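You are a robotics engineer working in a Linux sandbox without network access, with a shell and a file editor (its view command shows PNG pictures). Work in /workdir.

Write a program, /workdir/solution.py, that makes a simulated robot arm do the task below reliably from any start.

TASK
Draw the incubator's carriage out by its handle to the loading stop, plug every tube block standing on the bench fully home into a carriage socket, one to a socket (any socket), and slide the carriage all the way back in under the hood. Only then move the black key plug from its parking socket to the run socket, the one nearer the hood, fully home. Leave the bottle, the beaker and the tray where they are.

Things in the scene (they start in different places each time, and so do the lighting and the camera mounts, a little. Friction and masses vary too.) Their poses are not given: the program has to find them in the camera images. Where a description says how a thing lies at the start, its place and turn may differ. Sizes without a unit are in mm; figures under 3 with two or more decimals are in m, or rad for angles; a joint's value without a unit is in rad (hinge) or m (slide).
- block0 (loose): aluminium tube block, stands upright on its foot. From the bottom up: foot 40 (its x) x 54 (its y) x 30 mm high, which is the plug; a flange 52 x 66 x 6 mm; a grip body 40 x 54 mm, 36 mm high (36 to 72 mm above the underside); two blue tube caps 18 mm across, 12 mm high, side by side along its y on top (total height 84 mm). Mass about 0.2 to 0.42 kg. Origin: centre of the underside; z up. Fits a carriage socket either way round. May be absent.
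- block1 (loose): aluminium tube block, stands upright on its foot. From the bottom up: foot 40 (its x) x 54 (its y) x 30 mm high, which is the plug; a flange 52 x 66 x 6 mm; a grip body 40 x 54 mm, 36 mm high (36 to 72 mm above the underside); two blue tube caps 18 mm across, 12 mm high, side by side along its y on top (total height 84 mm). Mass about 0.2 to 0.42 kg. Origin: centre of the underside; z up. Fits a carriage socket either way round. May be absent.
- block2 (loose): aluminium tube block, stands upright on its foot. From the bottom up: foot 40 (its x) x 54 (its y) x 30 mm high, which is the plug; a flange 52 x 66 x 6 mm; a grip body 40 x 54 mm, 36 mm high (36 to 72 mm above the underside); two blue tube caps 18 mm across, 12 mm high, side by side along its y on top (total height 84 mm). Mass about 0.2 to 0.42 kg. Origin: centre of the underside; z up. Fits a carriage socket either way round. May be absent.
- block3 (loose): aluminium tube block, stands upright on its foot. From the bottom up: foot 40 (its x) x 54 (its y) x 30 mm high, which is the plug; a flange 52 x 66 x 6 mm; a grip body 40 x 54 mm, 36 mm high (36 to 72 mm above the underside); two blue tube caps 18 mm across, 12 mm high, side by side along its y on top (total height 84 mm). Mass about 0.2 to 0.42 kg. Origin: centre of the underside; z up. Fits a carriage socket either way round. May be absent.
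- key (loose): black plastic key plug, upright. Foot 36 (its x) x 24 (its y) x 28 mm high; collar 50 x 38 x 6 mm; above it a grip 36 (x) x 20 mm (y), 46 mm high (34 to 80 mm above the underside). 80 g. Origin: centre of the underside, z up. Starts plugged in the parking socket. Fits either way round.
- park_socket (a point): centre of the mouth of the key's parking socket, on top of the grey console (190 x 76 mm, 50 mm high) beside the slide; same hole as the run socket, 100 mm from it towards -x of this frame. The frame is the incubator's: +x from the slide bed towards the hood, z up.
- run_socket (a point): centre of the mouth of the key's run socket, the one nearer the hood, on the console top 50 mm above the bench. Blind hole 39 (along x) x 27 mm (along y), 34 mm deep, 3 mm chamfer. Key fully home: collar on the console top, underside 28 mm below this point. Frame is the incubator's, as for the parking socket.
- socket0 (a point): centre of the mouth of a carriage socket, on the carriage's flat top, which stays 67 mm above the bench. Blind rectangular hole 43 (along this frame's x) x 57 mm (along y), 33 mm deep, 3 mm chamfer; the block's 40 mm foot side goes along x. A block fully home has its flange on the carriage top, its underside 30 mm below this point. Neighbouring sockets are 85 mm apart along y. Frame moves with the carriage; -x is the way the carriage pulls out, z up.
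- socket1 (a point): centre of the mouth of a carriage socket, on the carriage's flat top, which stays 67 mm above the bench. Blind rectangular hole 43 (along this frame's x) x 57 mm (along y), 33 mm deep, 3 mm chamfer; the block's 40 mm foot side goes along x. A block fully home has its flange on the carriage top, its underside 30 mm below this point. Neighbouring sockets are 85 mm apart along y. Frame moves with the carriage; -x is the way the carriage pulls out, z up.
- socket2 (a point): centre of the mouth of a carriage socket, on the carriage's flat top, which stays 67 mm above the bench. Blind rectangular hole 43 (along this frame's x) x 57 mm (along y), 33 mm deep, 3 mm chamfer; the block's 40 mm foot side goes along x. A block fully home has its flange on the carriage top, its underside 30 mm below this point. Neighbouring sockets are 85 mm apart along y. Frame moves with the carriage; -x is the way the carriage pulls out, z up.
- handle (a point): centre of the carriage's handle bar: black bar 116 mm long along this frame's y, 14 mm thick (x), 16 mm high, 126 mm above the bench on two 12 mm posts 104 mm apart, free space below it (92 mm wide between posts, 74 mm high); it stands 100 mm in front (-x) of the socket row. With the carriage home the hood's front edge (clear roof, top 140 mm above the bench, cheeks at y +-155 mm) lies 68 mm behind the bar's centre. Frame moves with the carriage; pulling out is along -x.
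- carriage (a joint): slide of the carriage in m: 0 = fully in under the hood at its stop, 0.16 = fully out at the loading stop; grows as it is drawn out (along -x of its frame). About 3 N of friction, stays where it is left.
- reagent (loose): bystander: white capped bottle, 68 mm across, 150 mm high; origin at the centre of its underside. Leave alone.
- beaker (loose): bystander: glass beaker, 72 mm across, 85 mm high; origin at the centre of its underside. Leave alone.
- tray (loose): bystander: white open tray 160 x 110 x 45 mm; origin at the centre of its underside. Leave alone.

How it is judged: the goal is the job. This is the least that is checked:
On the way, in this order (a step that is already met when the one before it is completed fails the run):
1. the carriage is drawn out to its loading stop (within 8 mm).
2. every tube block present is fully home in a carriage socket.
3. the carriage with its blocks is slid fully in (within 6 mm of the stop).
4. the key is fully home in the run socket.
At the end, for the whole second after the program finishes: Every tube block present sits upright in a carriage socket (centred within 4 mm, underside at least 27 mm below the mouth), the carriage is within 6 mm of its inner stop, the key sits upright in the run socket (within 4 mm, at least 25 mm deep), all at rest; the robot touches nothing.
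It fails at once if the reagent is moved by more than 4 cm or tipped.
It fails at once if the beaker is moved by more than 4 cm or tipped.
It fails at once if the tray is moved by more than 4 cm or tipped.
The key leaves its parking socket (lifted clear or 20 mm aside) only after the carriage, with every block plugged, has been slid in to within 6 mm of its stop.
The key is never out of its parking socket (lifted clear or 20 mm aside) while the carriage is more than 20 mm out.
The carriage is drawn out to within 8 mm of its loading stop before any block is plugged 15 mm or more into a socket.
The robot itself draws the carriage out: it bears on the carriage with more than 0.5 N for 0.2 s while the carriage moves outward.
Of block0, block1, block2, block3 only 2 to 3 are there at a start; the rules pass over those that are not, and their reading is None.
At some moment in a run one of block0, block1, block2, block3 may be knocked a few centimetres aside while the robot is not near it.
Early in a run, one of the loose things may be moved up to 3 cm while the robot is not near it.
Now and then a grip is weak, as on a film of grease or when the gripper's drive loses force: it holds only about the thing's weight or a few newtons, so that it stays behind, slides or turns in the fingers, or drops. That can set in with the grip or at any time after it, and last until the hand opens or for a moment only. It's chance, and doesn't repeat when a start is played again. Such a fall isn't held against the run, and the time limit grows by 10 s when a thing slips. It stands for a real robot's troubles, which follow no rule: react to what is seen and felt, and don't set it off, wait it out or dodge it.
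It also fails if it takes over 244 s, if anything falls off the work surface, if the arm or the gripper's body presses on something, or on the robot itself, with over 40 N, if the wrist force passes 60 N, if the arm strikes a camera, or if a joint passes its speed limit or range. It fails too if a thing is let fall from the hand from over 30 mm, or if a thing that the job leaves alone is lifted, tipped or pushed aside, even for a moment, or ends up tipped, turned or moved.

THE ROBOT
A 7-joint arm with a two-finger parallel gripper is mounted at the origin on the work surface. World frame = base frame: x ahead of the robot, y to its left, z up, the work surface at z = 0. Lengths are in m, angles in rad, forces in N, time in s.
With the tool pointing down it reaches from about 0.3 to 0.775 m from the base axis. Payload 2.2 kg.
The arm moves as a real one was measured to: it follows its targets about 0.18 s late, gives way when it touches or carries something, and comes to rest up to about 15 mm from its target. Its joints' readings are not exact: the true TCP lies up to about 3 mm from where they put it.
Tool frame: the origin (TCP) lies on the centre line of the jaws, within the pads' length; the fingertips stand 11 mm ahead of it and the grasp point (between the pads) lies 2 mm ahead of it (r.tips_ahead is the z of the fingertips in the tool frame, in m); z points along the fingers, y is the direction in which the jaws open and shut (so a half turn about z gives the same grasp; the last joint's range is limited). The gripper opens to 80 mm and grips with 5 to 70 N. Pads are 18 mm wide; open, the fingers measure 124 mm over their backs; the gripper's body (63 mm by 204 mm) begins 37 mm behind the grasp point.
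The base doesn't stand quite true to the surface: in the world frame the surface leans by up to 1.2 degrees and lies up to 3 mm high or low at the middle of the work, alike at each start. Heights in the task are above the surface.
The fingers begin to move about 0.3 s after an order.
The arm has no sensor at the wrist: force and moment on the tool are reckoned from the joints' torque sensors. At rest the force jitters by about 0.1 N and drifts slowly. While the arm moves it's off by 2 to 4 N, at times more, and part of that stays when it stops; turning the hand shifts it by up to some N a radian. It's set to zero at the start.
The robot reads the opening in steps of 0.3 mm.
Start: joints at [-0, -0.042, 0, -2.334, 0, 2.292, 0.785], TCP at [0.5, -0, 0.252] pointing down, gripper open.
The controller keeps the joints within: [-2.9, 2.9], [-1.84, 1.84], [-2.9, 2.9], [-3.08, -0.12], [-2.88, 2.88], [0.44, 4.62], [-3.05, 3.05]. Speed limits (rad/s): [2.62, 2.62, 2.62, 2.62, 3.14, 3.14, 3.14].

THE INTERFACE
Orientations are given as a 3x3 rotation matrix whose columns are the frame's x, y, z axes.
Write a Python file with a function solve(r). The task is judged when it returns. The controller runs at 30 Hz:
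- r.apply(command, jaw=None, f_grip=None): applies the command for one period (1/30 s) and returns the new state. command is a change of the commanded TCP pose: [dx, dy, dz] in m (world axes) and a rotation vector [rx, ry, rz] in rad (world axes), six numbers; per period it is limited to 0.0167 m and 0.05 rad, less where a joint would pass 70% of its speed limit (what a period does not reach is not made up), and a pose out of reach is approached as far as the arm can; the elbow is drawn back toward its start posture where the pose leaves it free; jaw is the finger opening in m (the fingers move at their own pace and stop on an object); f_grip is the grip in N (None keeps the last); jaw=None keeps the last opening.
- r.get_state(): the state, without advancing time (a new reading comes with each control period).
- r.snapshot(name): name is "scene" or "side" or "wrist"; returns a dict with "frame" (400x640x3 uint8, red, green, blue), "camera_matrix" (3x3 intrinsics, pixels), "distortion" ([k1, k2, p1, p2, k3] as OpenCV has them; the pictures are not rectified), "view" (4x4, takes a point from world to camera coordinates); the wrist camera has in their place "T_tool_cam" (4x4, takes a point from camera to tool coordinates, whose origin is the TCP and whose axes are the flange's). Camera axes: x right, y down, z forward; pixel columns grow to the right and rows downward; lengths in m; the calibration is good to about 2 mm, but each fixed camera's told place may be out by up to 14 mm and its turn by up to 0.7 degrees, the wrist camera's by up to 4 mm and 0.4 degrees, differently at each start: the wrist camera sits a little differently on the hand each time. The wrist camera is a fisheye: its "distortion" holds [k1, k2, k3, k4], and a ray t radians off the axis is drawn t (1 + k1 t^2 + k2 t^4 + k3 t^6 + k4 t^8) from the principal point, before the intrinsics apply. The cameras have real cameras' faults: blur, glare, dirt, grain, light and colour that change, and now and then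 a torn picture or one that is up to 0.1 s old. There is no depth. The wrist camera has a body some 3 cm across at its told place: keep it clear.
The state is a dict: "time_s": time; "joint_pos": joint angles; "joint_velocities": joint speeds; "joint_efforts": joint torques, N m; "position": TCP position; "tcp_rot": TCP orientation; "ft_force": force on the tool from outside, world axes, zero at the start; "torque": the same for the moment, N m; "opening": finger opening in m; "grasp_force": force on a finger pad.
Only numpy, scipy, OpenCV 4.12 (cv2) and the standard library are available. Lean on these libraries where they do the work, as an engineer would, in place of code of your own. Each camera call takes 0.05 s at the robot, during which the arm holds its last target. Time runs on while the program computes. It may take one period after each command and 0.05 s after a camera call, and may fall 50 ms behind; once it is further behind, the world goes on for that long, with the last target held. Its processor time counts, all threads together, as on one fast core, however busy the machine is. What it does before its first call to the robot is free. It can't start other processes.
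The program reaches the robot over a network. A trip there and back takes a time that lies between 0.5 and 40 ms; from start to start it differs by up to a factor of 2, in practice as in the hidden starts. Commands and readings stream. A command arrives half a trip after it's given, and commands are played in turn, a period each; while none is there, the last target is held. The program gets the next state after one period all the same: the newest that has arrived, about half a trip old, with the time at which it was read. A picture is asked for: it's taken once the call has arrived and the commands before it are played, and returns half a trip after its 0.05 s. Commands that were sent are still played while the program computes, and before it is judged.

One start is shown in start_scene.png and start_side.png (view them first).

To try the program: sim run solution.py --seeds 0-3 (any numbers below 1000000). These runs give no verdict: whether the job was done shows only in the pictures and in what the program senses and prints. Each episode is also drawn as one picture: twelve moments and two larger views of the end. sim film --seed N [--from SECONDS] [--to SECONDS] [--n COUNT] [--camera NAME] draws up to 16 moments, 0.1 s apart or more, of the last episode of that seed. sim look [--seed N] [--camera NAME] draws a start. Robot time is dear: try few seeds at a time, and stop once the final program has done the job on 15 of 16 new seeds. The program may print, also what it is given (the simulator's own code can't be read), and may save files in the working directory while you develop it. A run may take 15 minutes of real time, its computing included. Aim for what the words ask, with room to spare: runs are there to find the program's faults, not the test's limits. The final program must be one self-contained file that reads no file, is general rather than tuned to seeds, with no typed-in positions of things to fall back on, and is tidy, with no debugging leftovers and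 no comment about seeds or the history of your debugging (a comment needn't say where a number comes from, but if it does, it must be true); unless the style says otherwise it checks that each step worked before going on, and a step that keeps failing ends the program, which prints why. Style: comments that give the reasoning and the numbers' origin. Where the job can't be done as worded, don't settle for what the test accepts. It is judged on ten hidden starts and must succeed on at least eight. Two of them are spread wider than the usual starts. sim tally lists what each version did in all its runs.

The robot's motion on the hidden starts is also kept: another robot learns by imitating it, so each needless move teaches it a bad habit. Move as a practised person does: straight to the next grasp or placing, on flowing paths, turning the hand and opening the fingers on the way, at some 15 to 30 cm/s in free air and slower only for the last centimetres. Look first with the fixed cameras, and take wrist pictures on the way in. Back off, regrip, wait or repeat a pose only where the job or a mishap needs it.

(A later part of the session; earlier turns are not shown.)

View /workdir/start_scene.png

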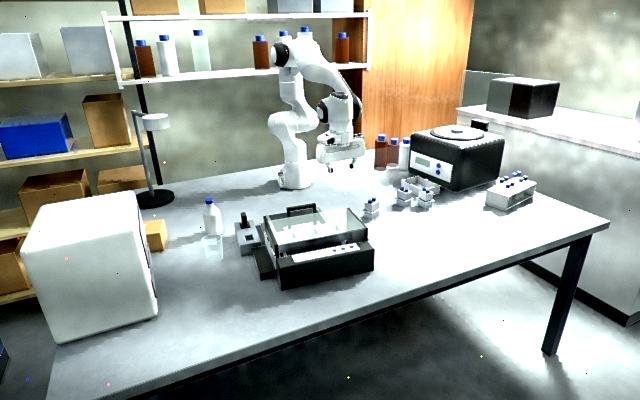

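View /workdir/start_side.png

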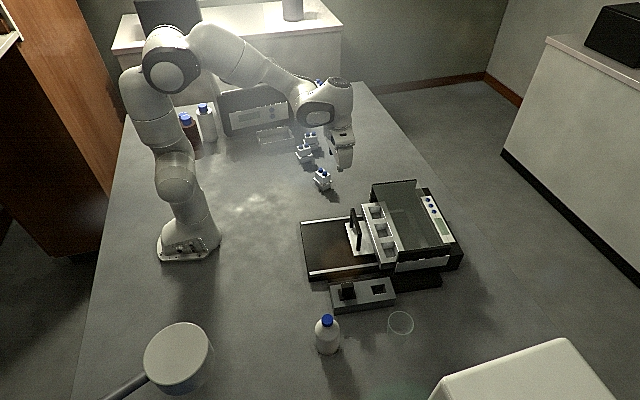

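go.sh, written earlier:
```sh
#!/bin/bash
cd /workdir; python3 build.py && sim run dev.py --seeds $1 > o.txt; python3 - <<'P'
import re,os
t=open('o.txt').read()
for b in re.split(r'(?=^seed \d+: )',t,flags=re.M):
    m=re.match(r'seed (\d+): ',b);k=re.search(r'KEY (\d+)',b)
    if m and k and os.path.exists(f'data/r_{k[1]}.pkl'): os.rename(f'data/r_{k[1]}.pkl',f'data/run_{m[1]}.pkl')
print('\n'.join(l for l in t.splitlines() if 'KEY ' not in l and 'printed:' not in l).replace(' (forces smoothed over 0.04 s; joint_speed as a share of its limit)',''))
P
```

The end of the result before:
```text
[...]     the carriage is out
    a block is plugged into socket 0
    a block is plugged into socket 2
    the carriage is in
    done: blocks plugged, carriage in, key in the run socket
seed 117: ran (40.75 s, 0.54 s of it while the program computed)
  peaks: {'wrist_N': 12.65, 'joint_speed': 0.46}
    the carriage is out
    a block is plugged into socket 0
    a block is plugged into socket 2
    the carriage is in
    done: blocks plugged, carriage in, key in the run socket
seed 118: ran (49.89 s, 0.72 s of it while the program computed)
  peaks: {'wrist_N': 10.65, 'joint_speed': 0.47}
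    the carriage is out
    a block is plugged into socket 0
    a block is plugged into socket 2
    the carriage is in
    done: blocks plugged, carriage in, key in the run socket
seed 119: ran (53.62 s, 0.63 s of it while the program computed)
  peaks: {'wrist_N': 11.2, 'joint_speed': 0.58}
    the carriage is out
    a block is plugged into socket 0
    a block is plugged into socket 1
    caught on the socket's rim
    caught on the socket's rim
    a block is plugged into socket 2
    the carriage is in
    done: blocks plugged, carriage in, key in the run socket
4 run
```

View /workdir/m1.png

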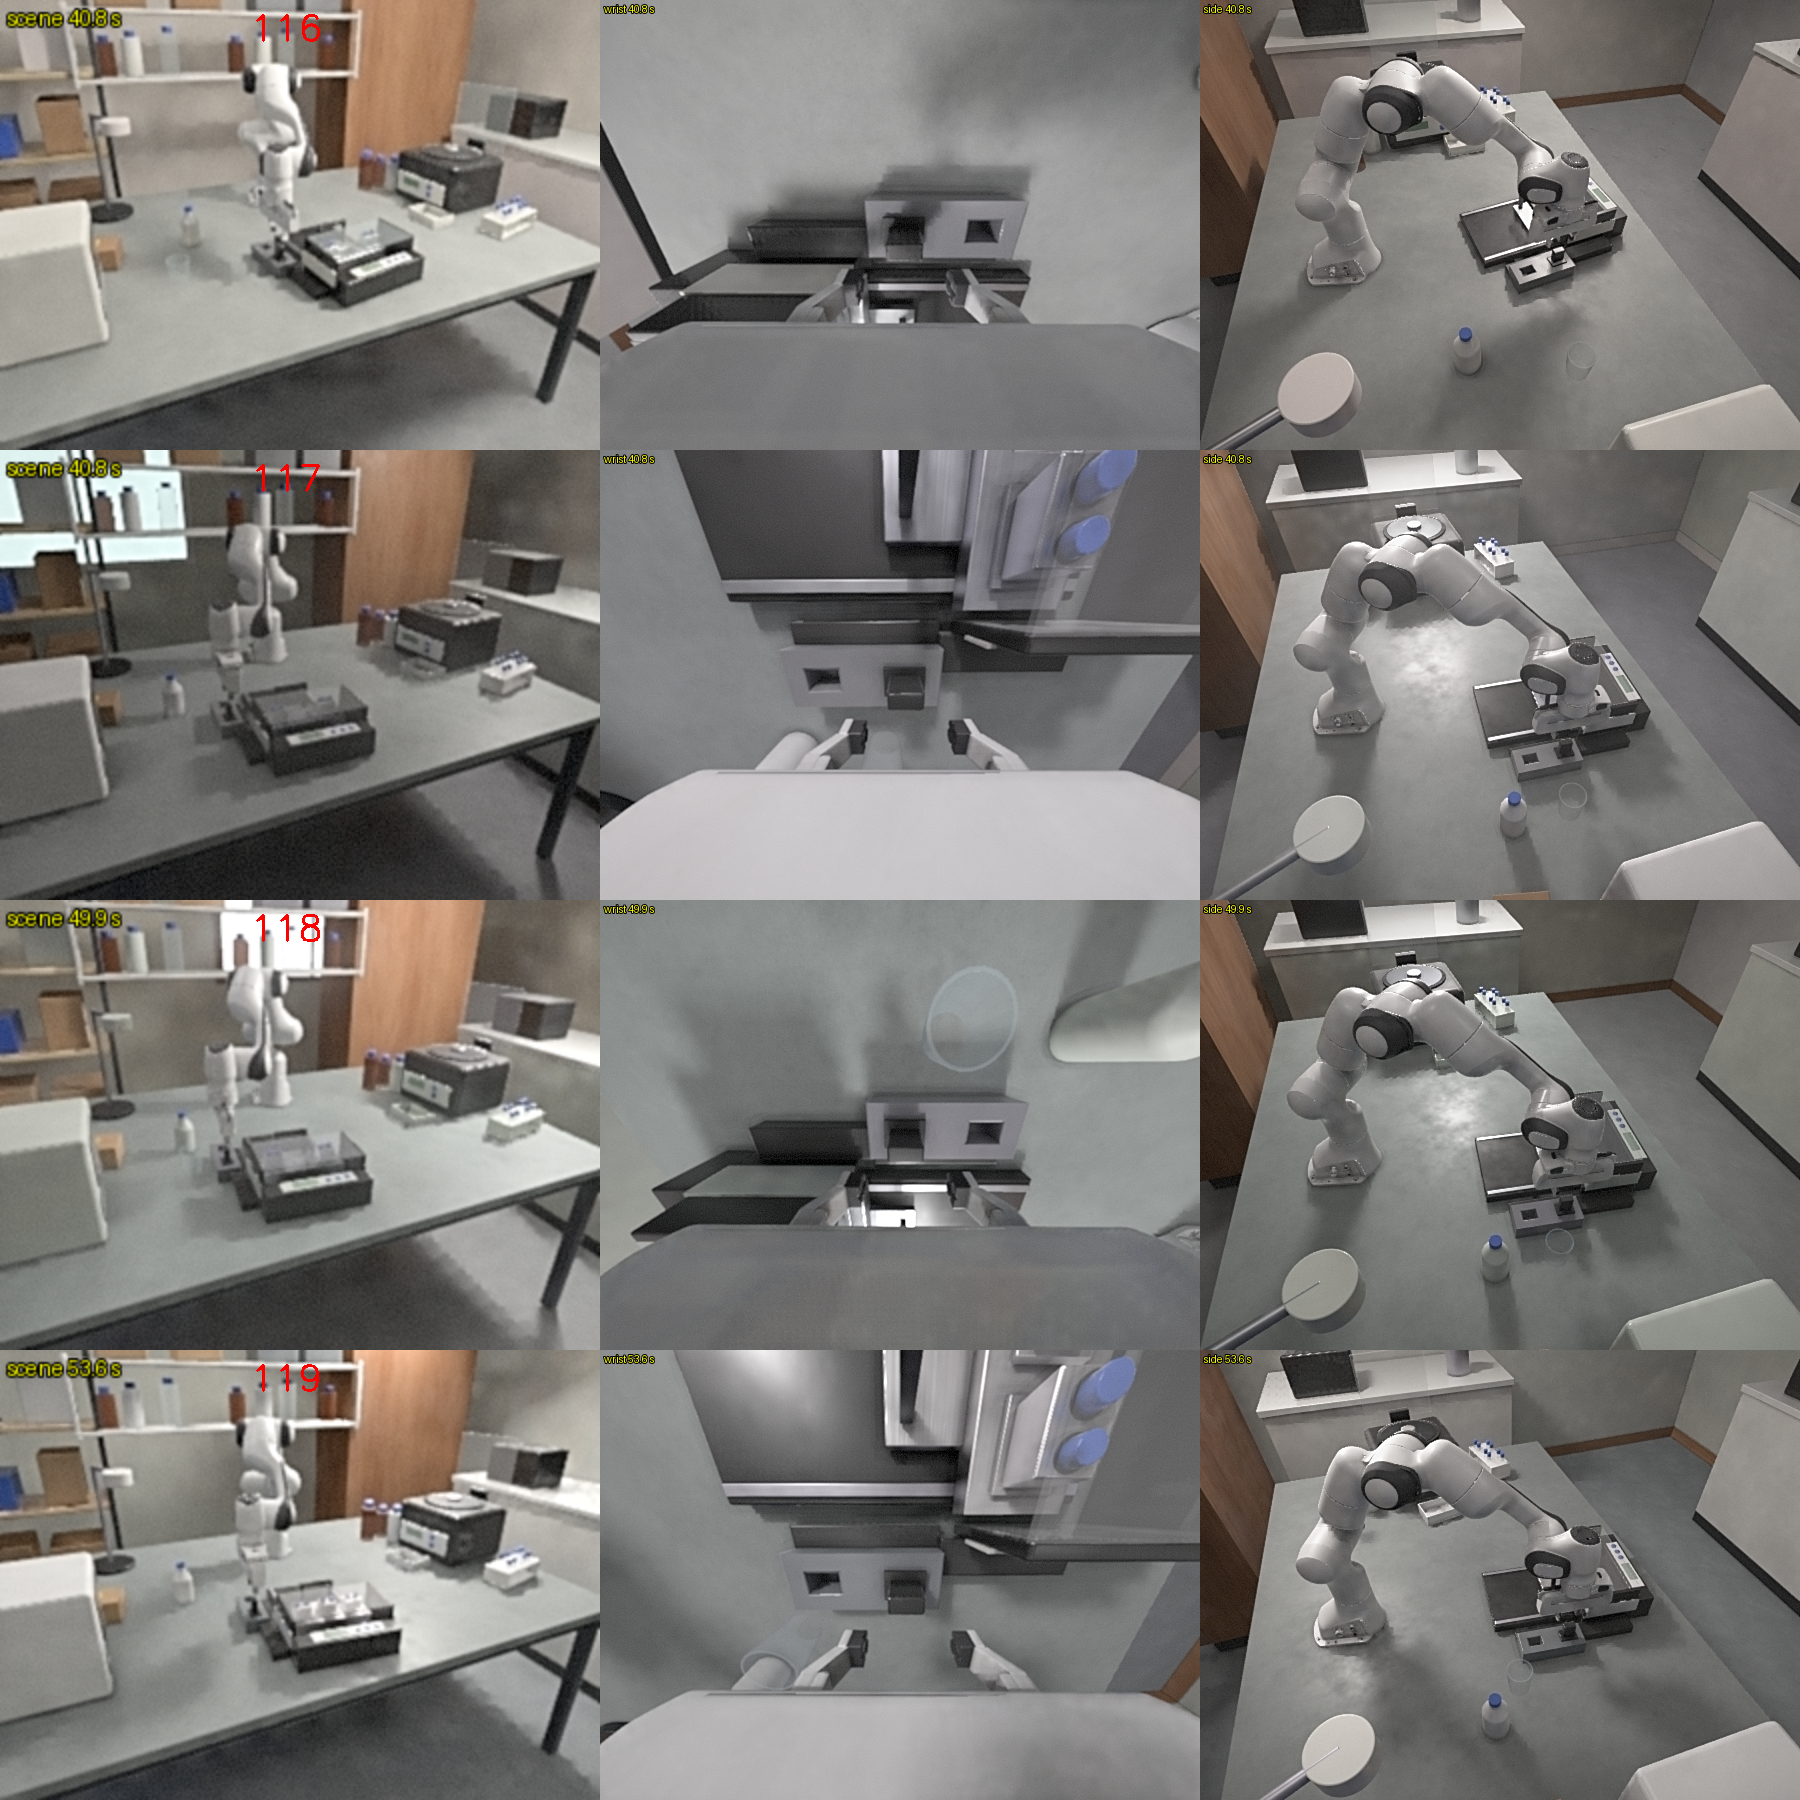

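```bash
cd /workdir; sim film --seed 118 --from 0 --to 45 --n 16 --camera side; grep -n "doubtful\|expected" solution.py
```

```text
picture: /workdir/pics/part_3_118.png
330:    sign of the step expected across each, going outward."""
648:        self.load = np.zeros(3)                  # force expected on the tool
1283:        self.doubtful = []            # where the first picture showed caps but no block's edges
1284:        self.expected = 0             # how many blocks it showed, counting those
1587:                self.doubtful = [T[:3, 3] for T in scene.block_guesses(view)
1589:                self.expected = len(scene.loose) + len(self.doubtful)
1748:            spots = (self.doubtful if len(scene.plugged) < self.expected else []) + self.leftovers()
```

View /workdir/pics/part_3_118.png

```bash
cd /workdir; sed -n 1270,1804p solution.py
```

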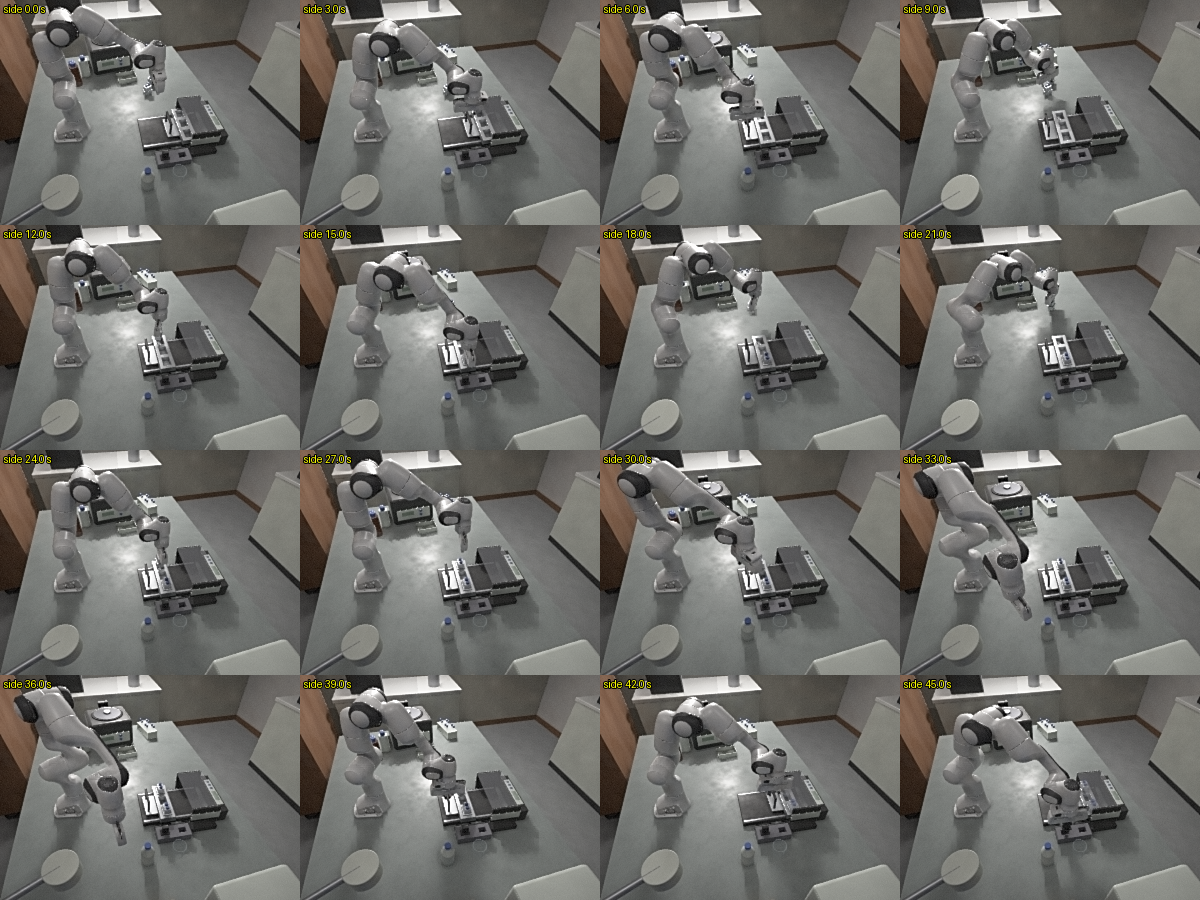

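```text
# Pressing on a socket's rim makes the arm give some 2 mm away from its base (+x), which lets a
# thing in that was aimed short.  Retries feel along the pads, where the pictures are least exact.
AIM_SHORT, SIDESTEPS = 0.8 * MM, np.array([0, 0, -1.8, 1.8]) * MM


class Job:
    """The steps of the task.  Poses in here are in the incubator's frame, whose z is the
    bench's true upright."""

    def __init__(self, robot):
        self.arm = Arm(robot)
        self.scene = Scene(self.arm)
        self.camera_at = np.zeros(3)  # the wrist camera's place in the tool frame
        self.doubtful = []            # where the first picture showed caps but no block's edges
        self.expected = 0             # how many blocks it showed, counting those

    def run(self):
        self.survey()
        self.slide_carriage(STROKE)
        self.load_blocks()
        self.slide_carriage(0.0)
        self.move_key()

    # ---- getting about

    @property
    def up(self):
        return self.scene.incubator[:3, 2]

    @property
    def here(self):
        return np.linalg.inv(self.scene.incubator) @ self.arm.pose

    def coordinates(self, T, above=0.0):
        return tool_coordinates(self.scene.incubator @ frame((0, 0, above)) @ T)

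    def outline(self, opening):
        """Points on the hand, the wrist camera and whatever is held, in the tool frame."""
        hand, held = hand_shape(opening), self.scene.held
        hand.box(*(span(40, c / MM) for c in self.camera_at))  # the camera's 3 cm and a margin
        points = face_points(hand, [1])
        return np.vstack([points, moved(held.pose, face_points(held.shape, [0, 1]))]) if held else points

    def tightness(self, T, opening, wanted, without=None):
        """How much of the wanted clearance the hand lacks at a pose, as a share of it."""
        return max(0, 1 - clearance(moved(T, self.outline(opening)), self.scene.obstacles(without)) / wanted)

    def turn_cost(self, *poses):
        """The turning that a run of poses takes from here; prohibitive near the last joint's limit."""
        world = [self.scene.incubator @ T for T in poses]
        turns = np.diff([self.arm.goal[5]] + [tool_coordinates(T)[5] for T in world])
        return np.abs(turns).sum() + 100 * (max(abs(last_joint(T)) for T in world) > 2.75)

    def travel(self, T, above, least_lift=0.0):
        """Lay strokes up, across and down to `above` over a pose, overlapping as far as the
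        things in the way allow.  Returns when the stroke across starts and how long it takes."""
        arm, scene = self.arm, self.scene
        start, change = arm.goal, self.coordinates(T, above) - arm.goal
        rise = change[:3] @ self.up
        across = change - np.r_[rise * self.up, 0, 0, 0]
        span_time = max(stroke_time(np.linalg.norm(across[:3]), SPEED, 0.8),
                        stroke_time(np.linalg.norm(across[3:5]) + abs(across[5]), TURN_SPEED))
        size = np.linalg.norm(across[:3]) + 0.1 * np.linalg.norm(across[3:])

        # The height needed at moments of the way across, but for its first and last 2 mm.
        times = np.linspace(0, span_time, 33)
        times = times[np.minimum(ease(times / span_time), 1 - ease(times / span_time)) * size > 2 * MM]
        need = np.zeros(0)
        if len(times):
            points = self.outline(max(arm.jaw or 0, arm.state["opening"]))
            to_incubator = np.linalg.inv(scene.incubator)
            swept = np.array([moved(to_incubator @ tool_pose(start + across * s), points)
                              for s in ease(times / span_time)])
            # A held block gets more room below: it may slide down in the fingers.
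            below = 0.02 if scene.held and scene.held.shape is BLOCK else 0.012
            need = lift_needed(swept, [*scene.obstacles(), (BENCH, np.eye(4))], 0.010, below)
            if least_lift:
                need[0] = max(need[0], least_lift)
        top = max(need.max(initial=-1) + 4 * MM, rise, 0)
        up_time = stroke_time(top, RISE_SPEED, 0.75)
        down_time = stroke_time(top - rise, RISE_SPEED, max(0.75, span_time / 2))
        delays = np.arange(0, up_time + span_time + 0.2, 0.05)
        wait = next(d for d in delays if (top * ease((times + d) / up_time) >= need).all())
        sink = next(d for d in delays if d + down_time >= wait + span_time + 0.1
                    and (top * ease((times + wait) / up_time)
                         - (top - rise) * ease((times + wait - d) / down_time) >= need).all())
        arm.stroke(self.up * top, up_time)
        arm.stroke(across, span_time, wait)
        arm.stroke(self.up * (rise - top), down_time, sink)
        return wait, span_time

    def approach(self, goal, above, look, opening=None, least_lift=0.0):
        """Come to `above` over goal(), which each look() on the way makes more exact.

        Tells whether the last picture confirmed the goal; if so the hand is still creeping
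        down on return.  The fingers go to `opening` once they are clear of the last thing.
        """
        arm = self.arm
        wait, span_time = self.travel(goal(), above + CREEP, least_lift)
        arm.stroke(-self.up * CREEP, 1.0, arm.time_left - 0.45)
        began = arm.clock
        arm.run(wait)
        if opening:
            arm.jaw = opening
        if span_time > 1.2:
            arm.run(began + wait + 0.7 * span_time - arm.clock)
            look()
            change = self.coordinates(goal(), above) - arm.goal
            if abs(change[5]) > 1.0:
                arm.halt()  # the thing has been spun round: the grasp needs new thought
                return False
            arm.steer(change, least=max(arm.time_left - 0.7, 0.4))
        for _ in range(3):
            arm.run(5, until=lambda: arm.time_left < 0.5 and arm.speed < 0.05)
            seen = look()
            change = self.coordinates(goal(), above) - arm.goal
            if abs(change[5]) > 1.0 or np.linalg.norm(change[:3]) > 0.02:
                return False
            if seen:
                # A small correction is done by the time that the hand has come down.
                duration = arm.steer(change)
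                if np.linalg.norm(change[:3]) + 0.05 * np.linalg.norm(change[3:]) < 9 * MM:
                    return True
                arm.run(duration)
        return False

    def lower(self, distance, speed, done=lambda: False):
        """Go down the last stretch; stops early and tells False if something is in the way."""
        arm = self.arm
        arm.stroke(-self.up * distance, stroke_time(distance, speed, 0.5))
        before = arm.force

        def blocked():
            # The force reading is noisy in motion, so it counts only if the hand lags too.
            behind = -arm.error[:3] @ self.up
            return behind > 14 * MM or (behind > 4 * MM and (arm.force - before) @ self.up > 12)

        arm.run(arm.time_left + 0.1, until=lambda: done() or blocked())
        return not blocked()

    def close_on(self, grasp, above, force):
        """From the end of an approach: go down, grip, and tell whether the width is right."""
        arm = self.arm
        bottom = arm.goal[:3] - self.up * above
        # The fingers take 0.3 s to start, so they are ordered shut before the hand is down.
        if not self.lower(above, 0.10, done=lambda: (arm.pose[:3, 3] - bottom) @ self.up < 0.014):
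            arm.yield_to_contact()
            return False
        arm.jaw, arm.grip = 0.0, force
        arm.run(0.45)
        arm.firm = GUIDED
        arm.run(1.2, until=lambda: arm.state["opening"] < grasp.width + 1.5 * MM)
        arm.run(0.25, until=lambda: arm.state["grasp_force"] > 0.6 * force)
        return abs(arm.state["opening"] - grasp.width) < 3 * MM

    def let_go(self, opening):
        arm = self.arm
        arm.least_opening, self.scene.held = None, None
        arm.jaw, enough = opening, min(arm.state["opening"] + 2 * MM, opening - MM)
        arm.run(1.0, until=lambda: arm.state["opening"] > enough)
        arm.firm, arm.load = FREE, np.zeros(3)

    def look_around(self, at):
        """Yield pictures from rest well above a point of the bench, each from a new side."""
        world = moved(self.scene.incubator, at) * (1, 1, 0)
        world = unit(world) * np.clip(np.linalg.norm(world), 0.35, 0.70)  # well within the reach
        at = moved(np.linalg.inv(self.scene.incubator), world)
        step = np.copysign(1.3, self.arm.state["joint_pos"][6])  # away from the last joint's limit
        for turn in heading(self.here) + step * np.arange(3):
            self.travel(frame((*at[:2], 0.25), (0, 0, turn)) @ DOWN, 0.0)
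            self.arm.jaw = 0.08
            self.arm.run(self.arm.time_left + 0.1)
            view = View(self.arm)
            self.scene.update_incubator(view)
            yield view

    # ---- taking and putting

    def take(self, thing, grasp, look):
        """Approach a thing and grip it; tells whether it is now held."""
        arm, scene = self.arm, self.scene
        above = 0.040  # the fingertips are still over the thing's top at the last picture
        if not self.approach(lambda: thing.pose @ grasp.pose, above, look, grasp.wide):
            return False
        if self.tightness(thing.pose @ grasp.pose, grasp.wide, 0.01, thing) > 1.3:
            return False  # it has been knocked to where this grasp would strike something
        if not self.close_on(grasp, above, GRIP[thing.shape]):
            self.let_go(grasp.wide)
            return False
        # The jaws centre it and square it up; along the pads it stays where it stood.
        stood = np.linalg.inv(self.here) @ thing.pose
        thing.pose = np.linalg.inv(grasp.pose)
        thing.pose[[0, 2], 3] = stood[[0, 2], 3]
        scene.held, scene.gripped = thing, thing.pose
        arm.least_opening, arm.firm = grasp.width - 4 * MM, FREE
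        arm.load = np.array([0, 0, -WEIGHT[thing.shape]])
        return True

    def plug(self, home, depth):
        """Carry the held thing to home() and put it in; tells whether it went fully home."""
        arm, scene = self.arm, self.scene
        thing, attempt = scene.held, 0

        def look():
            view = View(arm)
            held = scene.update_held(view, jolted=attempt > 0)
            return scene.update_incubator(view) and held

        def goal():
            T = frame((-AIM_SHORT, 0, 0)) @ home() @ np.linalg.inv(thing.pose)
            return T @ frame((SIDESTEPS[attempt], 0, 0))

        def short():
            return (self.here @ thing.pose)[2, 3] - home()[2, 3]

        def entered():
            return short() < depth - 4 * MM  # past the 3 mm chamfer

        def seated():
            return short() < 2 * MM and arm.speed < 0.005 and -arm.error[:3] @ self.up > 1.5 * MM

        above = depth + 0.009
        for attempt in range(len(SIDESTEPS)):
            # Straight up until the fingertips would be clear of a thing that stayed behind.
            lined_up = self.approach(goal, above, look, least_lift=0.036 * (attempt == 0))
            off = self.coordinates(goal(), above) - arm.goal
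            if not lined_up and (attempt == 0 or np.linalg.norm(off[:3]) > 3 * MM):
                continue  # if the pictures stay unclear, later attempts go by touch
            # The foot has 1.5 mm of play and slides poorly on the chamfer, so the hand goes
            # into the mouth slowly, and still corrects sideways while it bears on the rim.
            arm.stroke(-self.up * 0.020, 1.15)
            arm.run(0.4)
            arm.firm = RESTING
            if not (arm.run(1.5, until=entered) or (arm.speed > 0.003 and arm.run(0.5, until=entered))):
                print("caught on the socket's rim")
                arm.yield_to_contact()
                arm.firm = FREE
                continue
            arm.firm = GUIDED
            way = above - 0.020
            for push in range(3):
                # Aim 4 mm past home, so that it bears down lightly.
                self.lower(way + 4 * MM, 0.07, done=seated)
                arm.run(0.3, until=lambda: arm.speed < 0.005)
                arm.yield_to_contact()
                look()  # it may have slid up in the fingers and not down into the hole
                way = short()
                if way < 2.5 * MM:
                    return True
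                if way > depth - 0.006:
                    break
                if push and way < 0.008:
                    return True  # it won't go deeper: it has slid down in the fingers unseen
            arm.firm = FREE
        return False

    def set_down(self, place):
        """Stand the held thing at a pose by touch, since it may hang lower than is known."""
        arm, thing = self.arm, self.scene.held
        self.travel(place @ np.linalg.inv(thing.pose), 0.02)
        arm.run(arm.time_left)
        arm.firm = RESTING
        self.lower(0.065, 0.05, done=lambda: -arm.error[:3] @ self.up > 7 * MM and arm.speed < 0.005)
        arm.yield_to_contact()
        thing.pose = place
        self.let_go(min(arm.state["opening"] + 0.03, 0.08))
        arm.run(0.2)

    def after_slip(self, thing, origin):
        """Stop, and free the hand without letting anything fall.  Returns where to look."""
        arm = self.arm
        last_at = moved(self.here @ thing.pose, (0, 0, 0.04))
        print(f"the {'key' if thing.shape is KEY else 'block'} slipped")
        arm.firm = FREE
        arm.halt()
        arm.run(1.0, until=lambda: arm.state["opening"] < 0.01)
        if arm.state["opening"] > 0.01 and (self.here @ thing.pose)[2, 3] > origin[2, 3] + 0.045:
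            # The pads have caught it by its caps, some 30 mm lower: back to where it stood.
            thing.pose = thing.pose @ frame((0, 0, -0.03))
            self.set_down(origin)
            return origin[:3, 3]
        self.let_go(0.08)
        return last_at

    def stand_up(self, block):
        """Try to take a block that lies on its side and to stand it on the bench."""
        arm, scene = self.arm, self.scene
        grasp = min(SLANTING_GRASPS, key=lambda g: (block.pose @ g.pose)[2, 2])
        lying = block.pose
        if self.turn_cost(lying @ grasp.pose) > 100:
            return
        # The nearest spot and turn that leave room for the block and the slanting hand.
        spots = [frame((lying[0, 3] + dx, lying[1, 3] + dy, 0), (0, 0, turn))
                 for dx, dy in itertools.product((0, -0.08, 0.08, -0.16), (0, -0.08, 0.08, 0.16, -0.16))
                 for turn in np.radians(np.arange(0, 360, 45))]
        others = scene.obstacles(without=block)
        spots = [T for T in spots if 0.38 < np.linalg.norm((scene.incubator @ T)[:2, 3]) < 0.62
                 and abs((scene.incubator @ T)[1, 3]) < 0.36
                 and clearance([moved(T, (0, 0, 0.02))], others) > 0.07]
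        if not spots:
            return
        place = min(spots, key=lambda T: self.turn_cost(lying @ grasp.pose, T @ grasp.pose)
                    + 10 * np.linalg.norm(T[:2, 3] - lying[:2, 3])
                    + 6 * self.tightness(T @ grasp.pose, grasp.wide, 0.03, block))
        if self.take(block, grasp, lambda: scene.refit(View(arm), block) > FOUND):
            self.set_down(place)

    # ---- the steps

    def survey(self):
        arm, scene = self.arm, self.scene
        for _ in range(TRIES):
            side, view = arm.snapshot("side"), View(arm)
            self.camera_at = view.pic.told[:3, 3]
            if scene.find_incubator(view, side):
                scene.update_blocks(view)
                scene.search_bench(view)
                self.doubtful = [T[:3, 3] for T in scene.block_guesses(view)
                                 if clearance([moved(T, BLOCK_MIDDLE)], scene.blocks()) > 0.02]
                self.expected = len(scene.loose) + len(self.doubtful)
                arm.step()  # brings the arm's clock up to date after the computing
                return
        raise Failure("the incubator is not to be seen")

    def slide_carriage(self, stop):
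        """Take the handle and slide the carriage against one of its stops."""
        arm, scene = self.arm, self.scene

        def handle():
            return frame(HANDLE - (scene.slide, 0, 0))

        def look():
            view = View(arm)
            agrees = scene.update_incubator(view)
            if stop:
                scene.update_blocks(view)
            return agrees

        for _ in range(TRIES):
            grasp = min(HANDLE_GRASPS, key=lambda g: self.turn_cost(handle() @ g.pose))
            if not self.approach(lambda: handle() @ grasp.pose, 0.03, look, opening=0.044):
                continue
            at_stop = self.close_on(grasp, 0.03, 30) and any(self.shove(stop) for _ in range(3))
            self.let_go(max(0.044, arm.state["opening"] + 0.01))
            if at_stop:
                print(f"the carriage is {'out' if stop else 'in'}")
                return
        raise Failure(f"the carriage does not go to its stop: it is {scene.slide / MM:.0f} mm out")

    def shove(self, stop):
        """Slide the gripped handle towards a stop; tells whether the stop was felt and seen."""
        arm, scene = self.arm, self.scene
        outward = -scene.incubator[:3, 0]
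        ahead = outward if stop else -outward
        way, start = abs(stop - scene.slide), arm.pose[:3, 3]

        def behind():
            return arm.error[:3] @ ahead

        def stalled():
            return behind() > 0.02 or (behind() > 4 * MM and arm.speed < 0.004 and arm.time_left < 0.6)

        # Most of the way at speed, and gently into the stop.  The arm gives way by 2 mm per N,
        # so a target 8 mm beyond the stop presses lightly.  The slide's friction is 3 N.
        quick = max(way - 0.014, 0)
        arm.firm, arm.load = FREE, -3.0 * ahead
        arm.stroke(ahead * quick, stroke_time(quick, 0.2, 0.4))
        arm.stroke(ahead * (way - quick + 0.008), 1.2, arm.time_left - 0.6)
        arm.run(arm.time_left - 0.5, until=stalled)
        arm.firm = GUIDED
        felt = arm.run(arm.time_left + 0.3, until=stalled) or behind() > 2.5 * MM
        scene.carriage_moved((arm.pose[:3, 3] - start) @ outward)
        arm.yield_to_contact()
        arm.load = np.zeros(3)
        seen = scene.update_incubator(View(arm)) or scene.update_incubator(View(arm))
        return felt and seen and abs(scene.slide - stop) < 3 * MM

    def choose_block(self):
        """The block, grasp, socket and way round that take least turning and leave most room."""
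        scene = self.scene
        free = [s for s in range(len(SOCKET_Y)) if s not in scene.plugged]
        # The far socket comes first, so that no block is carried over another; the middle one
        # is left out if it can be, which gives the fingers room.
        side = np.sign(np.mean([b.pose[1, 3] for b in scene.loose]))
        spare = len(scene.loose) < len(free)
        free.sort(key=lambda s: (spare and s == 1, side * SOCKET_Y[s]))
        options = []
        for grasp in BLOCK_GRASPS:
            placings = []
            for (rank, socket), turn in itertools.product(enumerate(free[:2]), HALF_TURNS):
                T = scene.block_home(socket) @ turn @ grasp.pose
                placings.append((2 * rank + 6 * self.tightness(T, grasp.loose, 4 * MM), T, socket, turn))
            for block in scene.loose:
                P = block.pose @ grasp.pose
                # Costs are in radians of turning.  The crosswise hold is shallow, the jaws
                # should shut level, and near blocks would stand in the way of far ones.
                cost = (6 * self.tightness(P, grasp.wide, 10 * MM, block) + 2 * grasp.crosswise
                        + 20 * abs(P[2, 1]) + 5 * np.linalg.norm(block.pose[:2, 3] - (-STROKE, 0)))
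                options += [(cost + more + self.turn_cost(P, T), block, grasp, socket, turn)
                            for more, T, socket, turn in placings]
        best = min(options, key=lambda o: o[0])
        return best[1:]

    def find_block(self, at):
        """Go and look for a lost block near a point, from other sides if need be."""
        scene = self.scene
        count = len(scene.loose)
        for view in self.look_around(at):
            scene.update_blocks(view)
            if len(scene.loose) == count:
                scene.search_bench(view, toppled=True)
            if len(scene.loose) == count:
                scene.search_incubator(view)
            if len(scene.loose) > count:
                break
        else:
            raise Failure("a block is lost")
        for socket, block in itertools.product(range(len(SOCKET_Y)), scene.loose[count:]):
            # A block that slipped over its socket may have dropped right in.
            off = between(scene.block_home(socket), block.pose)
            if block.lean < 0.06 and np.abs(off[:3]).max() < 3.5 * MM:
                scene.loose.remove(block)
                scene.plugged.add(socket)

    def load_block(self):
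        """Plug one block, or deal with what stops that; tells whether it is plugged."""
        arm, scene = self.arm, self.scene
        block, grasp, socket, turn = self.choose_block()
        origin, sightings = block.pose, []

        def look():
            view = View(arm)
            scene.update_incubator(view)
            sightings.append(block in scene.update_blocks(view, wanted=block))
            return sightings[-1]

        try:
            if block.lean > FALLEN:
                self.stand_up(block)
                at = moved(block.pose, (0, 0, 0.04))
            elif not self.take(block, grasp, look):
                if sightings[-1]:
                    return False
                at = origin[:3, 3]
            else:
                origin = self.here @ block.pose
                if self.plug(lambda: scene.block_home(socket) @ turn, 0.030):
                    scene.loose.remove(block)
                    scene.plugged.add(socket)
                    self.let_go(grasp.loose)
                    print(f"a block is plugged into socket {socket}")
                    return True
                self.set_down(origin)  # a fresh grip may do better
                at = origin[:3, 3]
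        except Slipped:
            at = self.after_slip(block, origin)
        scene.loose.remove(block)
        self.find_block(at)
        return False

    def leftovers(self):
        """Where the fixed cameras see what may be another block.  Grain can look like a cap,
        more so in the side camera, but not twice in the same place."""
        lasting = []
        for name, least in (("scene", 0.14), ("side", 0.2)):
            spots = self.scene.blue_spots(self.arm.snapshot(name), least)
            again = self.scene.blue_spots(self.arm.snapshot(name), least) if spots else []
            lasting += [a for a in spots if any(np.linalg.norm(a - b) < 0.02 for b in again)]
        return lasting

    def load_blocks(self):
        scene, failures, searched = self.scene, 0, []
        while len(scene.plugged) < len(SOCKET_Y):
            if scene.loose:
                failures = 0 if self.load_block() else failures + 1
                if failures > TRIES + 1:
                    raise Failure("a block cannot be brought into a socket")
                continue
            spots = (self.doubtful if len(scene.plugged) < self.expected else []) + self.leftovers()
            spots = [a for a in spots if all(np.linalg.norm(a - b) > 0.1 for b in searched)]
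            if not spots:
                break
            searched.append(spots[0])
            view = next(self.look_around(spots[0]))
            scene.update_blocks(view)
            scene.search_bench(view)
        if len(scene.plugged) < 2:
            raise Failure("there are at least two blocks, but no more can be found")

    def move_key(self):
        arm, scene = self.arm, self.scene
        key = scene.key
        scene.find_bottle(arm.snapshot("side"))

        def look():
            view = View(arm)
            return scene.update_incubator(view) and (scene.key_in(PARK_X) or scene.refit(view, key) > FOUND)

        for _ in range(TRIES + 2):
            # Of the two ways round, the one nearer to how the key now stands.
            turn = HALF_TURNS[int(key.pose[0, 0] < 0)]
            origin, home = key.pose, scene.key_home(RUN_X) @ turn
            # Held askew it would topple off a socket's rim, but it rights itself between the two.
            flat = frame(((PARK_X + RUN_X) / 2, CONSOLE_Y, CONSOLE_TOP)) @ turn
            grasp = min(KEY_GRASPS, key=lambda g: self.turn_cost(origin @ g.pose, home @ g.pose) + 6 * max(
                self.tightness(T @ g.pose, g.wide, 0.012, key) for T in (origin, home)))
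            try:
                if self.take(key, grasp, look):
                    if self.plug(lambda: home, 0.028):
                        self.let_go(grasp.wide)
                        key.pose = home
                        arm.stroke(self.up * 0.06, 0.8)
                        arm.run(0.85)
                        view = View(arm)
                        scene.update_incubator(view)
                        if scene.refit(view, key) > FOUND and scene.key_in(RUN_X, 3 * MM):
                            return
                    else:
                        self.set_down(flat)  # a fresh grip may do better
                at = key.pose[:3, 3]
            except Slipped:
                at = self.after_slip(key, flat)
            if not any(scene.search_key(view, at) for view in self.look_around(at)):
                raise Failure("the key has toppled or is out of sight")
            if scene.key_in(RUN_X, 3 * MM):
                return
        raise Failure("the key does not go into the run socket")


def solve(r):
    try:
        Job(r).run()
        print("done: blocks plugged, carriage in, key in the run socket")
    except Failure as failure:
        print("stopped:", failure)
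```

```bash
cd /workdir; grep -n "def blue_spots" -A48 solution.py; grep -n "def block_guesses" -A45 solution.py; grep -n "def find_bottle" -A25 solution.py; grep -n "def blue_blobs\|def blueness\|def caps" -A30 solution.py; cat go.sh; grep -n "#DEV" part_*.py | head -40; ls
```

```bash
cd /workdir; sim film --seed 118 --from 26 --to 28 --n 4 --camera scene;  sim film --seed 118 --from 0 --to 0.1 --n 1 --camera wrist
```

```text
1197:    def blue_spots(self, pic, least):
1198-        """Places on the free bench where a fixed camera sees blue of the size of a block's caps."""
1199-        camera = np.linalg.inv(self.incubator) @ pic.told
1200-        eye, spots = camera[:3, 3], []
1201-        for uv in blue_patches(pic, least, 11):
1202-            ray = pic.rays(uv.mean(0)) @ camera[:3, :3].T
1203-            at = on_plane(eye, ray, CAPS_MIDDLE[2])[0] * (1, 1, 0)
1204-            across = np.sqrt(len(uv)) * np.linalg.norm(at - eye) / pic.K[0, 0]
1205-            # The camera's told pose can put a line of sight 35 mm out, and under warm light
1206-            # the incubator's bright metal looks blue.
1207-            known = passes(eye, ray[0], self.blocks()) < 0.035 or passes(eye, ray[0], self.fixtures()) < 0.015
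1208-            if 0.009 < across < 0.03 and self.free_bench(at) and not known:
1209-                spots.append(at)
1210-        return spots
1211-
1212-
1213-def clearance(points, obstacles):
1214-    """Least distance from points to the boxes of (shape, pose) pairs."""
1215-    least = np.inf
1216-    for shape, T in obstacles:
1217-        local = moved(np.linalg.inv(T), points)[:, None]
1218-        outside = np.maximum(shape.boxes[:, 0] - local, local - shape.boxes[:, 1])
1219-        distance = np.linalg.norm(np.maximum(outside, 0), axis=2) + np.minimum(outside.max(2), 0)
1220-        least = min(least, distance.min())
1221-    return least
1222-
1223-
1224-def lift_needed(points, obstacles, beside, above):
1225-    """How far each set of points (sets, points, 3) must rise to pass over the obstacles."""
1226-    need = np.full(len(points), -np.inf)
1227-    for shape, T in obstacles:
1228-        for low, high in shape.boxes:
1229-            local = moved(np.linalg.inv(T), points)
1230-            over = ((local[..., :2] > low[:2] - beside) & (local[..., :2] < high[:2] + beside)).all(2)
1231-            need = np.maximum(need, np.where(over, high[2] + above - local[..., 2], -np.inf).max(1))
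1232-    return need
1233-
1234-
1235-def passes(eye, ray, obstacles):
1236-    """How near a downward line of sight comes to obstacles, which are all under 150 mm high."""
1237-    heights = np.linspace(0, 0.15, 31)
1238-    return clearance(eye + np.outer((heights - eye[2]) / min(ray[2], -1e-3), ray), obstacles)
1239-
1240-
1241-# ---------------------------------------------------------------- the job
1242-
1243-class Grasp:
1244-    """A way to hold a thing: the tool's pose in the thing's frame, and the width between the pads."""
1245-
1033:    def block_guesses(self, view):
1034-        camera = np.linalg.inv(self.incubator) @ self.camera(view)
1035-        return [T for T in cap_pairs(view.pic, camera) if self.free_bench(T[:3, 3])]
1036-
1037-    def update_blocks(self, view, wanted=None):
1038-        """Find the blocks on the bench anew, since any may have been knocked.  Only the wanted
1039-        one and those that are new or have moved are fitted.  Returns the blocks seen."""
1040-        seen = [wanted] if wanted and view.sharp and self.refit(view, wanted) > SURE else []
1041-        guesses = self.block_guesses(view)
1042-        # Pair guesses with known blocks so that the shifts are least; a knock is a few cm.
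1043-        gaps = np.array([[np.linalg.norm(T[:2, 3] - b.pose[:2, 3]) for b in self.loose] for T in guesses])
1044-        gaps = np.minimum(gaps.reshape(len(guesses), len(self.loose)), 0.085)
1045-        known = {i: j for i, j in zip(*linear_sum_assignment(gaps ** 2)) if gaps[i, j] < 0.085}
1046-        for i, guess in enumerate(guesses):
1047-            block = self.loose[known[i]] if i in known else None
1048-            if block in seen or (block and block is not wanted and gaps[i, known[i]] < 0.015):
1049-                continue
1050-            share, pose = self.fit_standing(view, BLOCK, guess, STANDING[:5] + [0.12], self.solids(without=block))
1051-            if share < (FOUND if block else SURE):
1052-                continue
1053-            if block is None:
1054-                if clearance([moved(pose, BLOCK_MIDDLE)], self.solids()) > 0.015:
1055-                    self.loose.append(Thing(BLOCK, pose))
1056-                continue
1057-            shift = np.linalg.norm(pose[:2, 3] - block.pose[:2, 3])
1058-            if shift > 0.02:
1059-                print(f"a block is {shift / MM:.0f} mm from where it was last seen")
1060-            # A smeared picture overrules the last one only if it shows a clear shift or turn.
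1061-            if view.sharp or shift > 0.008 or abs(pose[:3, 0] @ block.pose[:3, 1]) > 0.1:
1062-                block.move_to(pose)
1063-                seen.append(block)
1064-        return seen
1065-
1066-    def search(self, view, shape, candidates, radius, least):
1067-        """The best fit (share, pose) from candidate poses, each tried within `radius`."""
1068-        plane, others = np.linalg.inv(self.camera(view)) @ self.incubator, self.solids()
1069-        ranked = search_edges(view.pic, shape, plane, candidates, radius, self.screens(view, others))
1070-        fits = [self.fit_standing(view, shape, T, [2 * MM, 2 * MM, 3 * MM, 0.06, 0.06, 0.07], others, least)
1071-                for T in ranked[:3 + len(candidates) // 40]]
1072-        return max(fits, key=lambda f: f[0], default=(0, None))
1073-
1074-    def unexplained_blue(self, view, thinnest):
1075-        """Pixel lists of the blue patches that are not a known block's, largest first."""
1076-        camera = np.linalg.inv(self.incubator) @ self.camera(view)
1077-        for uv in sorted(blue_patches(view.pic, 0.08, 61, thinnest), key=len, reverse=True)[:12]:
1078-            ray = camera[:3, :3] @ view.pic.rays(uv.mean(0))[0]
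1185:    def find_bottle(self, side):
1186-        """The bottle's cap is a large and very blue patch, 140 mm up at its middle.  It matters
1187-        only within the hand's length of the key."""
1188-        camera = np.linalg.inv(self.incubator) @ side.told
1189-        eye = camera[:3, 3]
1190-        for uv in blue_patches(side, 0.25, 25):
1191-            at = on_plane(eye, side.rays(uv.mean(0)) @ camera[:3, :3].T, 0.14)[0]
1192-            across = np.sqrt(len(uv)) * np.linalg.norm(at - eye) / side.K[0, 0]
1193-            if (0.022 < across < 0.06 and np.linalg.norm(at[:2] - (PARK_X, CONSOLE_Y)) < 0.3
1194-                    and clearance([(*at[:2], 0.02)], self.obstacles()) > 0.015):
1195-                self.bottles.append(frame((*at[:2], 0)))
1196-
1197-    def blue_spots(self, pic, least):
1198-        """Places on the free bench where a fixed camera sees blue of the size of a block's caps."""
1199-        camera = np.linalg.inv(self.incubator) @ pic.told
1200-        eye, spots = camera[:3, 3], []
1201-        for uv in blue_patches(pic, least, 11):
1202-            ray = pic.rays(uv.mean(0)) @ camera[:3, :3].T
1203-            at = on_plane(eye, ray, CAPS_MIDDLE[2])[0] * (1, 1, 0)
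1204-            across = np.sqrt(len(uv)) * np.linalg.norm(at - eye) / pic.K[0, 0]
1205-            # The camera's told pose can put a line of sight 35 mm out, and under warm light
1206-            # the incubator's bright metal looks blue.
1207-            known = passes(eye, ray[0], self.blocks()) < 0.035 or passes(eye, ray[0], self.fixtures()) < 0.015
1208-            if 0.009 < across < 0.03 and self.free_bench(at) and not known:
1209-                spots.append(at)
1210-        return spots
514:def caps_overlap(pic, T, uv):
515-    """How well the caps of a block at pose T (camera coordinates) cover a patch of pixels:
516-    the area in common over the area of both."""
517-    corner = uv.min(0) - 40
518-    seen = np.zeros((np.ptp(uv, axis=0) + 80)[::-1], np.uint8)
519-    seen[tuple((uv - corner).T[::-1])] = 1
520-    drawn = np.zeros_like(seen)
521-    eye = np.linalg.inv(T)[:3, 3]
522-    for y in (-CAP_Y, CAP_Y):
523-        points = CAP_POINTS + (0, y, 0)
524-        points = points[~BLOCK.hides(eye, points)]
525-        if len(points) > 2:
526-            outline = np.rint(pic.project(moved(T, points))[0] - corner).astype(np.int32)
527-            cv2.fillConvexPoly(drawn, cv2.convexHull(outline), 1)
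528-    return np.count_nonzero(seen & drawn) / np.count_nonzero(seen | drawn)
529-
530-
531-def search_edges(pic, shape, plane, candidates, radius, screens):
532-    """Rank candidate poses of a thing by its edges alone, each at its best level shift.
533-
534-    `plane` is the candidates' frame in camera coordinates.  Every shift on a 2 mm grid is
535-    scored by the contrast across the edges that the thing would show.
536-    """
537-    if not candidates:
538-        return []
539-    level = cv2.blur(pic.grey, (9, 9)) + 25
540-    slopes = cv2.merge([cv2.Sobel(pic.grey, -1, i, 1 - i, scale=1 / 8) / level for i in (1, 0)])
541-    axis = np.arange(-radius, radius + MM, 2 * MM)
542-    shifts = np.array([(x, y) for x in axis for y in axis if np.hypot(x, y) <= radius])
543-    results = []
544-    for T in candidates:
#!/bin/bash
cd /workdir; python3 build.py && sim run dev.py --seeds $1 > o.txt; python3 - <<'P'
import re,os
t=open('o.txt').read()
for b in re.split(r'(?=^seed \d+: )',t,flags=re.M):
    m=re.match(r'seed (\d+): ',b);k=re.search(r'KEY (\d+)',b)
    if m and k and os.path.exists(f'data/r_{k[1]}.pkl'): os.rename(f'data/r_{k[1]}.pkl',f'data/run_{m[1]}.pkl')
print('\n'.join(l for l in t.splitlines() if 'KEY ' not in l and 'printed:' not in l).replace(' (forces smoothed over 0.04 s; joint_speed as a share of its limit)',''))
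P
part_arm.py:210:        LOG.append(dict(self.state, ref=self.reference(self.clock), exp=self.reference(self.now - DEAD_TIME), cmd=self.command, trim=self.trim/100, touch=not self.firm.any(), jaw=self.jaw))  #DEV
part_head.py:22:DBG = {}  #DEV
part_job.py:47:        JOB.append(self)  #DEV
part_job.py:122:        say(f'travel top {top*1e3:.0f} rise {rise*1e3:.0f} across {np.round(across*1e3)} up {up_time:.2f} wait {wait:.2f} span {span_time:.2f} sink {sink:.2f} down {down_time:.2f}')  #DEV
part_job.py:150:            say(f'hover seen {seen} change {np.round(change*1e3,1)}')  #DEV
part_job.py:188:        say(f'closed {arm.state["opening"]*1e3:.1f} force {arm.state["grasp_force"]:.1f} err {np.round((tool_coordinates(arm.pose)-arm.goal)*1e3,1)}')  #DEV
part_job.py:270:                say(f'rim short {short()*1e3:.1f} off {np.round(between(home(), self.here @ thing.pose)*1e3,1)} force {np.round(arm.force,1)}')  #DEV
part_job.py:281:                say(f'lowered short {short()*1e3:.1f} off {np.round(between(home(), self.here @ thing.pose)*1e3,1)} force {np.round(arm.force,1)} err {np.round((tool_coordinates(arm.pose)-arm.goal)*1e3,1)}')  #DEV
part_job.py:285:                say(f'seen short {way*1e3:.1f} off {np.round(between(home(), self.here @ thing.pose)*1e3,1)}')  #DEV
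part_job.py:343:        say(f'stand up from {np.round(lying[:3,3]*1e3)} axis {np.round(lying[:3,2]*100)} to {np.round(place[:3,3]*1e3)}')  #DEV
part_job.py:411:        say(f'slid {(arm.pose[:3, 3] - start) @ outward*1e3:.1f} of {way*1e3:.1f} felt {felt} behind {behind()*1e3:.1f} open {arm.state["opening"]*1e3:.1f}')  #DEV
part_job.py:442:        say(f'choose cost {best[0]:.2f} blk {np.round(best[1].pose[:3,3]*1e3)} lean {best[1].lean:.2f} of {len(scene.loose)} grasp {BLOCK_GRASPS.index(best[2])} socket {best[3]}')  #DEV
part_job.py:548:            say(f'key grasp {KEY_GRASPS.index(grasp)} bottles {[np.round(T[:2,3]*1e3) for T in scene.bottles]}')  #DEV
part_scene.py:46:        self.id = NSNAP[0] - 1  #DEV
part_scene.py:111:        FITS.append((view.id, share_found(result[2]), {k: DBG.get(k) for k in ('uv', 'normal', 'found')}))  #DEV
part_scene.py:138:        say(f'  inc[{view.id}] {counts.ravel()} dx {np.round(x[6:13]*1e3,1)} mount {np.round(between(np.eye(4),state(x)[0])*1e3,1)} age {x[13]*1e3:.0f} v {np.linalg.norm(view.velocity[:3])*1e3:.0f} q {(slide+x[12])*1e3:.1f}')  #DEV
part_scene.py:225:        say(f'  stand[{view.id}] at {np.round(pose[:3,3]*1e3)} {counts.ravel()} {share_found(counts):.2f} dx {np.round(x*1e3,1)} v {np.linalg.norm(view.velocity[:3])*1e3:.0f}')  #DEV
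part_scene.py:330:            say(f'  fallen ranked {np.round(sorted([r[0] for r in ranked])[::-1][:6],2)*100} fits {np.array([f[0] for f in fits])*100}')  #DEV
part_scene.py:377:            say(f'  held[{view.id}] {counts.ravel()} {share_found(counts):.2f} dx {np.round(x*1e3,1)} at {np.round((frame(x[:3], x[3:]) @ start)[:3,3]*1e3,1)} grip {self.arm.state["grasp_force"]:.1f}')  #DEV
part_scene.py:422:                say(f'spot {np.round(at*1e3)} across {across*1e3:.0f}')  #DEV
part_vis.py:254:        DBG.update(uv=uv+normal*(H@change)[:,None],hit=uv+normal*seen[:,None],found=found,normal=normal,w=weight,at=at,owner=owner,poses=poses)  #DEV
arm_id.py
arm_id2.py
armtest.py
armx.npy
build.py
cal.py
cal2.py
cal3.py
calib.py
data
dev.py
dyn.py
dyn2.py
ed.py
ends.py
entry.py
go.sh
hc.py
head0.py
inj.py
inj.sh
inj2.py
inj25.py
j3.py
kc.py
kc2.py
looks
m1.png
m2.png
m3.png
mont.py
nul.py
o.txt
o20.txt
o21.txt
o22.txt
o23.txt
o24.txt
o25.txt
o4.txt
off.py
ov.py
part_arm.py
part_find.py
part_head.py
part_job.py
part_model.py
part_scene.py
part_vis.py
pics
probe1.py
probe2.py
prof.py
scan.py
sn.py
solution.py
sp.py
start_scene.png
start_side.png
t1.py
t2.py
t3.py
t4.py
t5.py
tri.py
trk.py
txt.py
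v1.py
v2.py
```

```text
picture: /workdir/pics/part_4_118.png
picture: /workdir/pics/part_5_118.png
```

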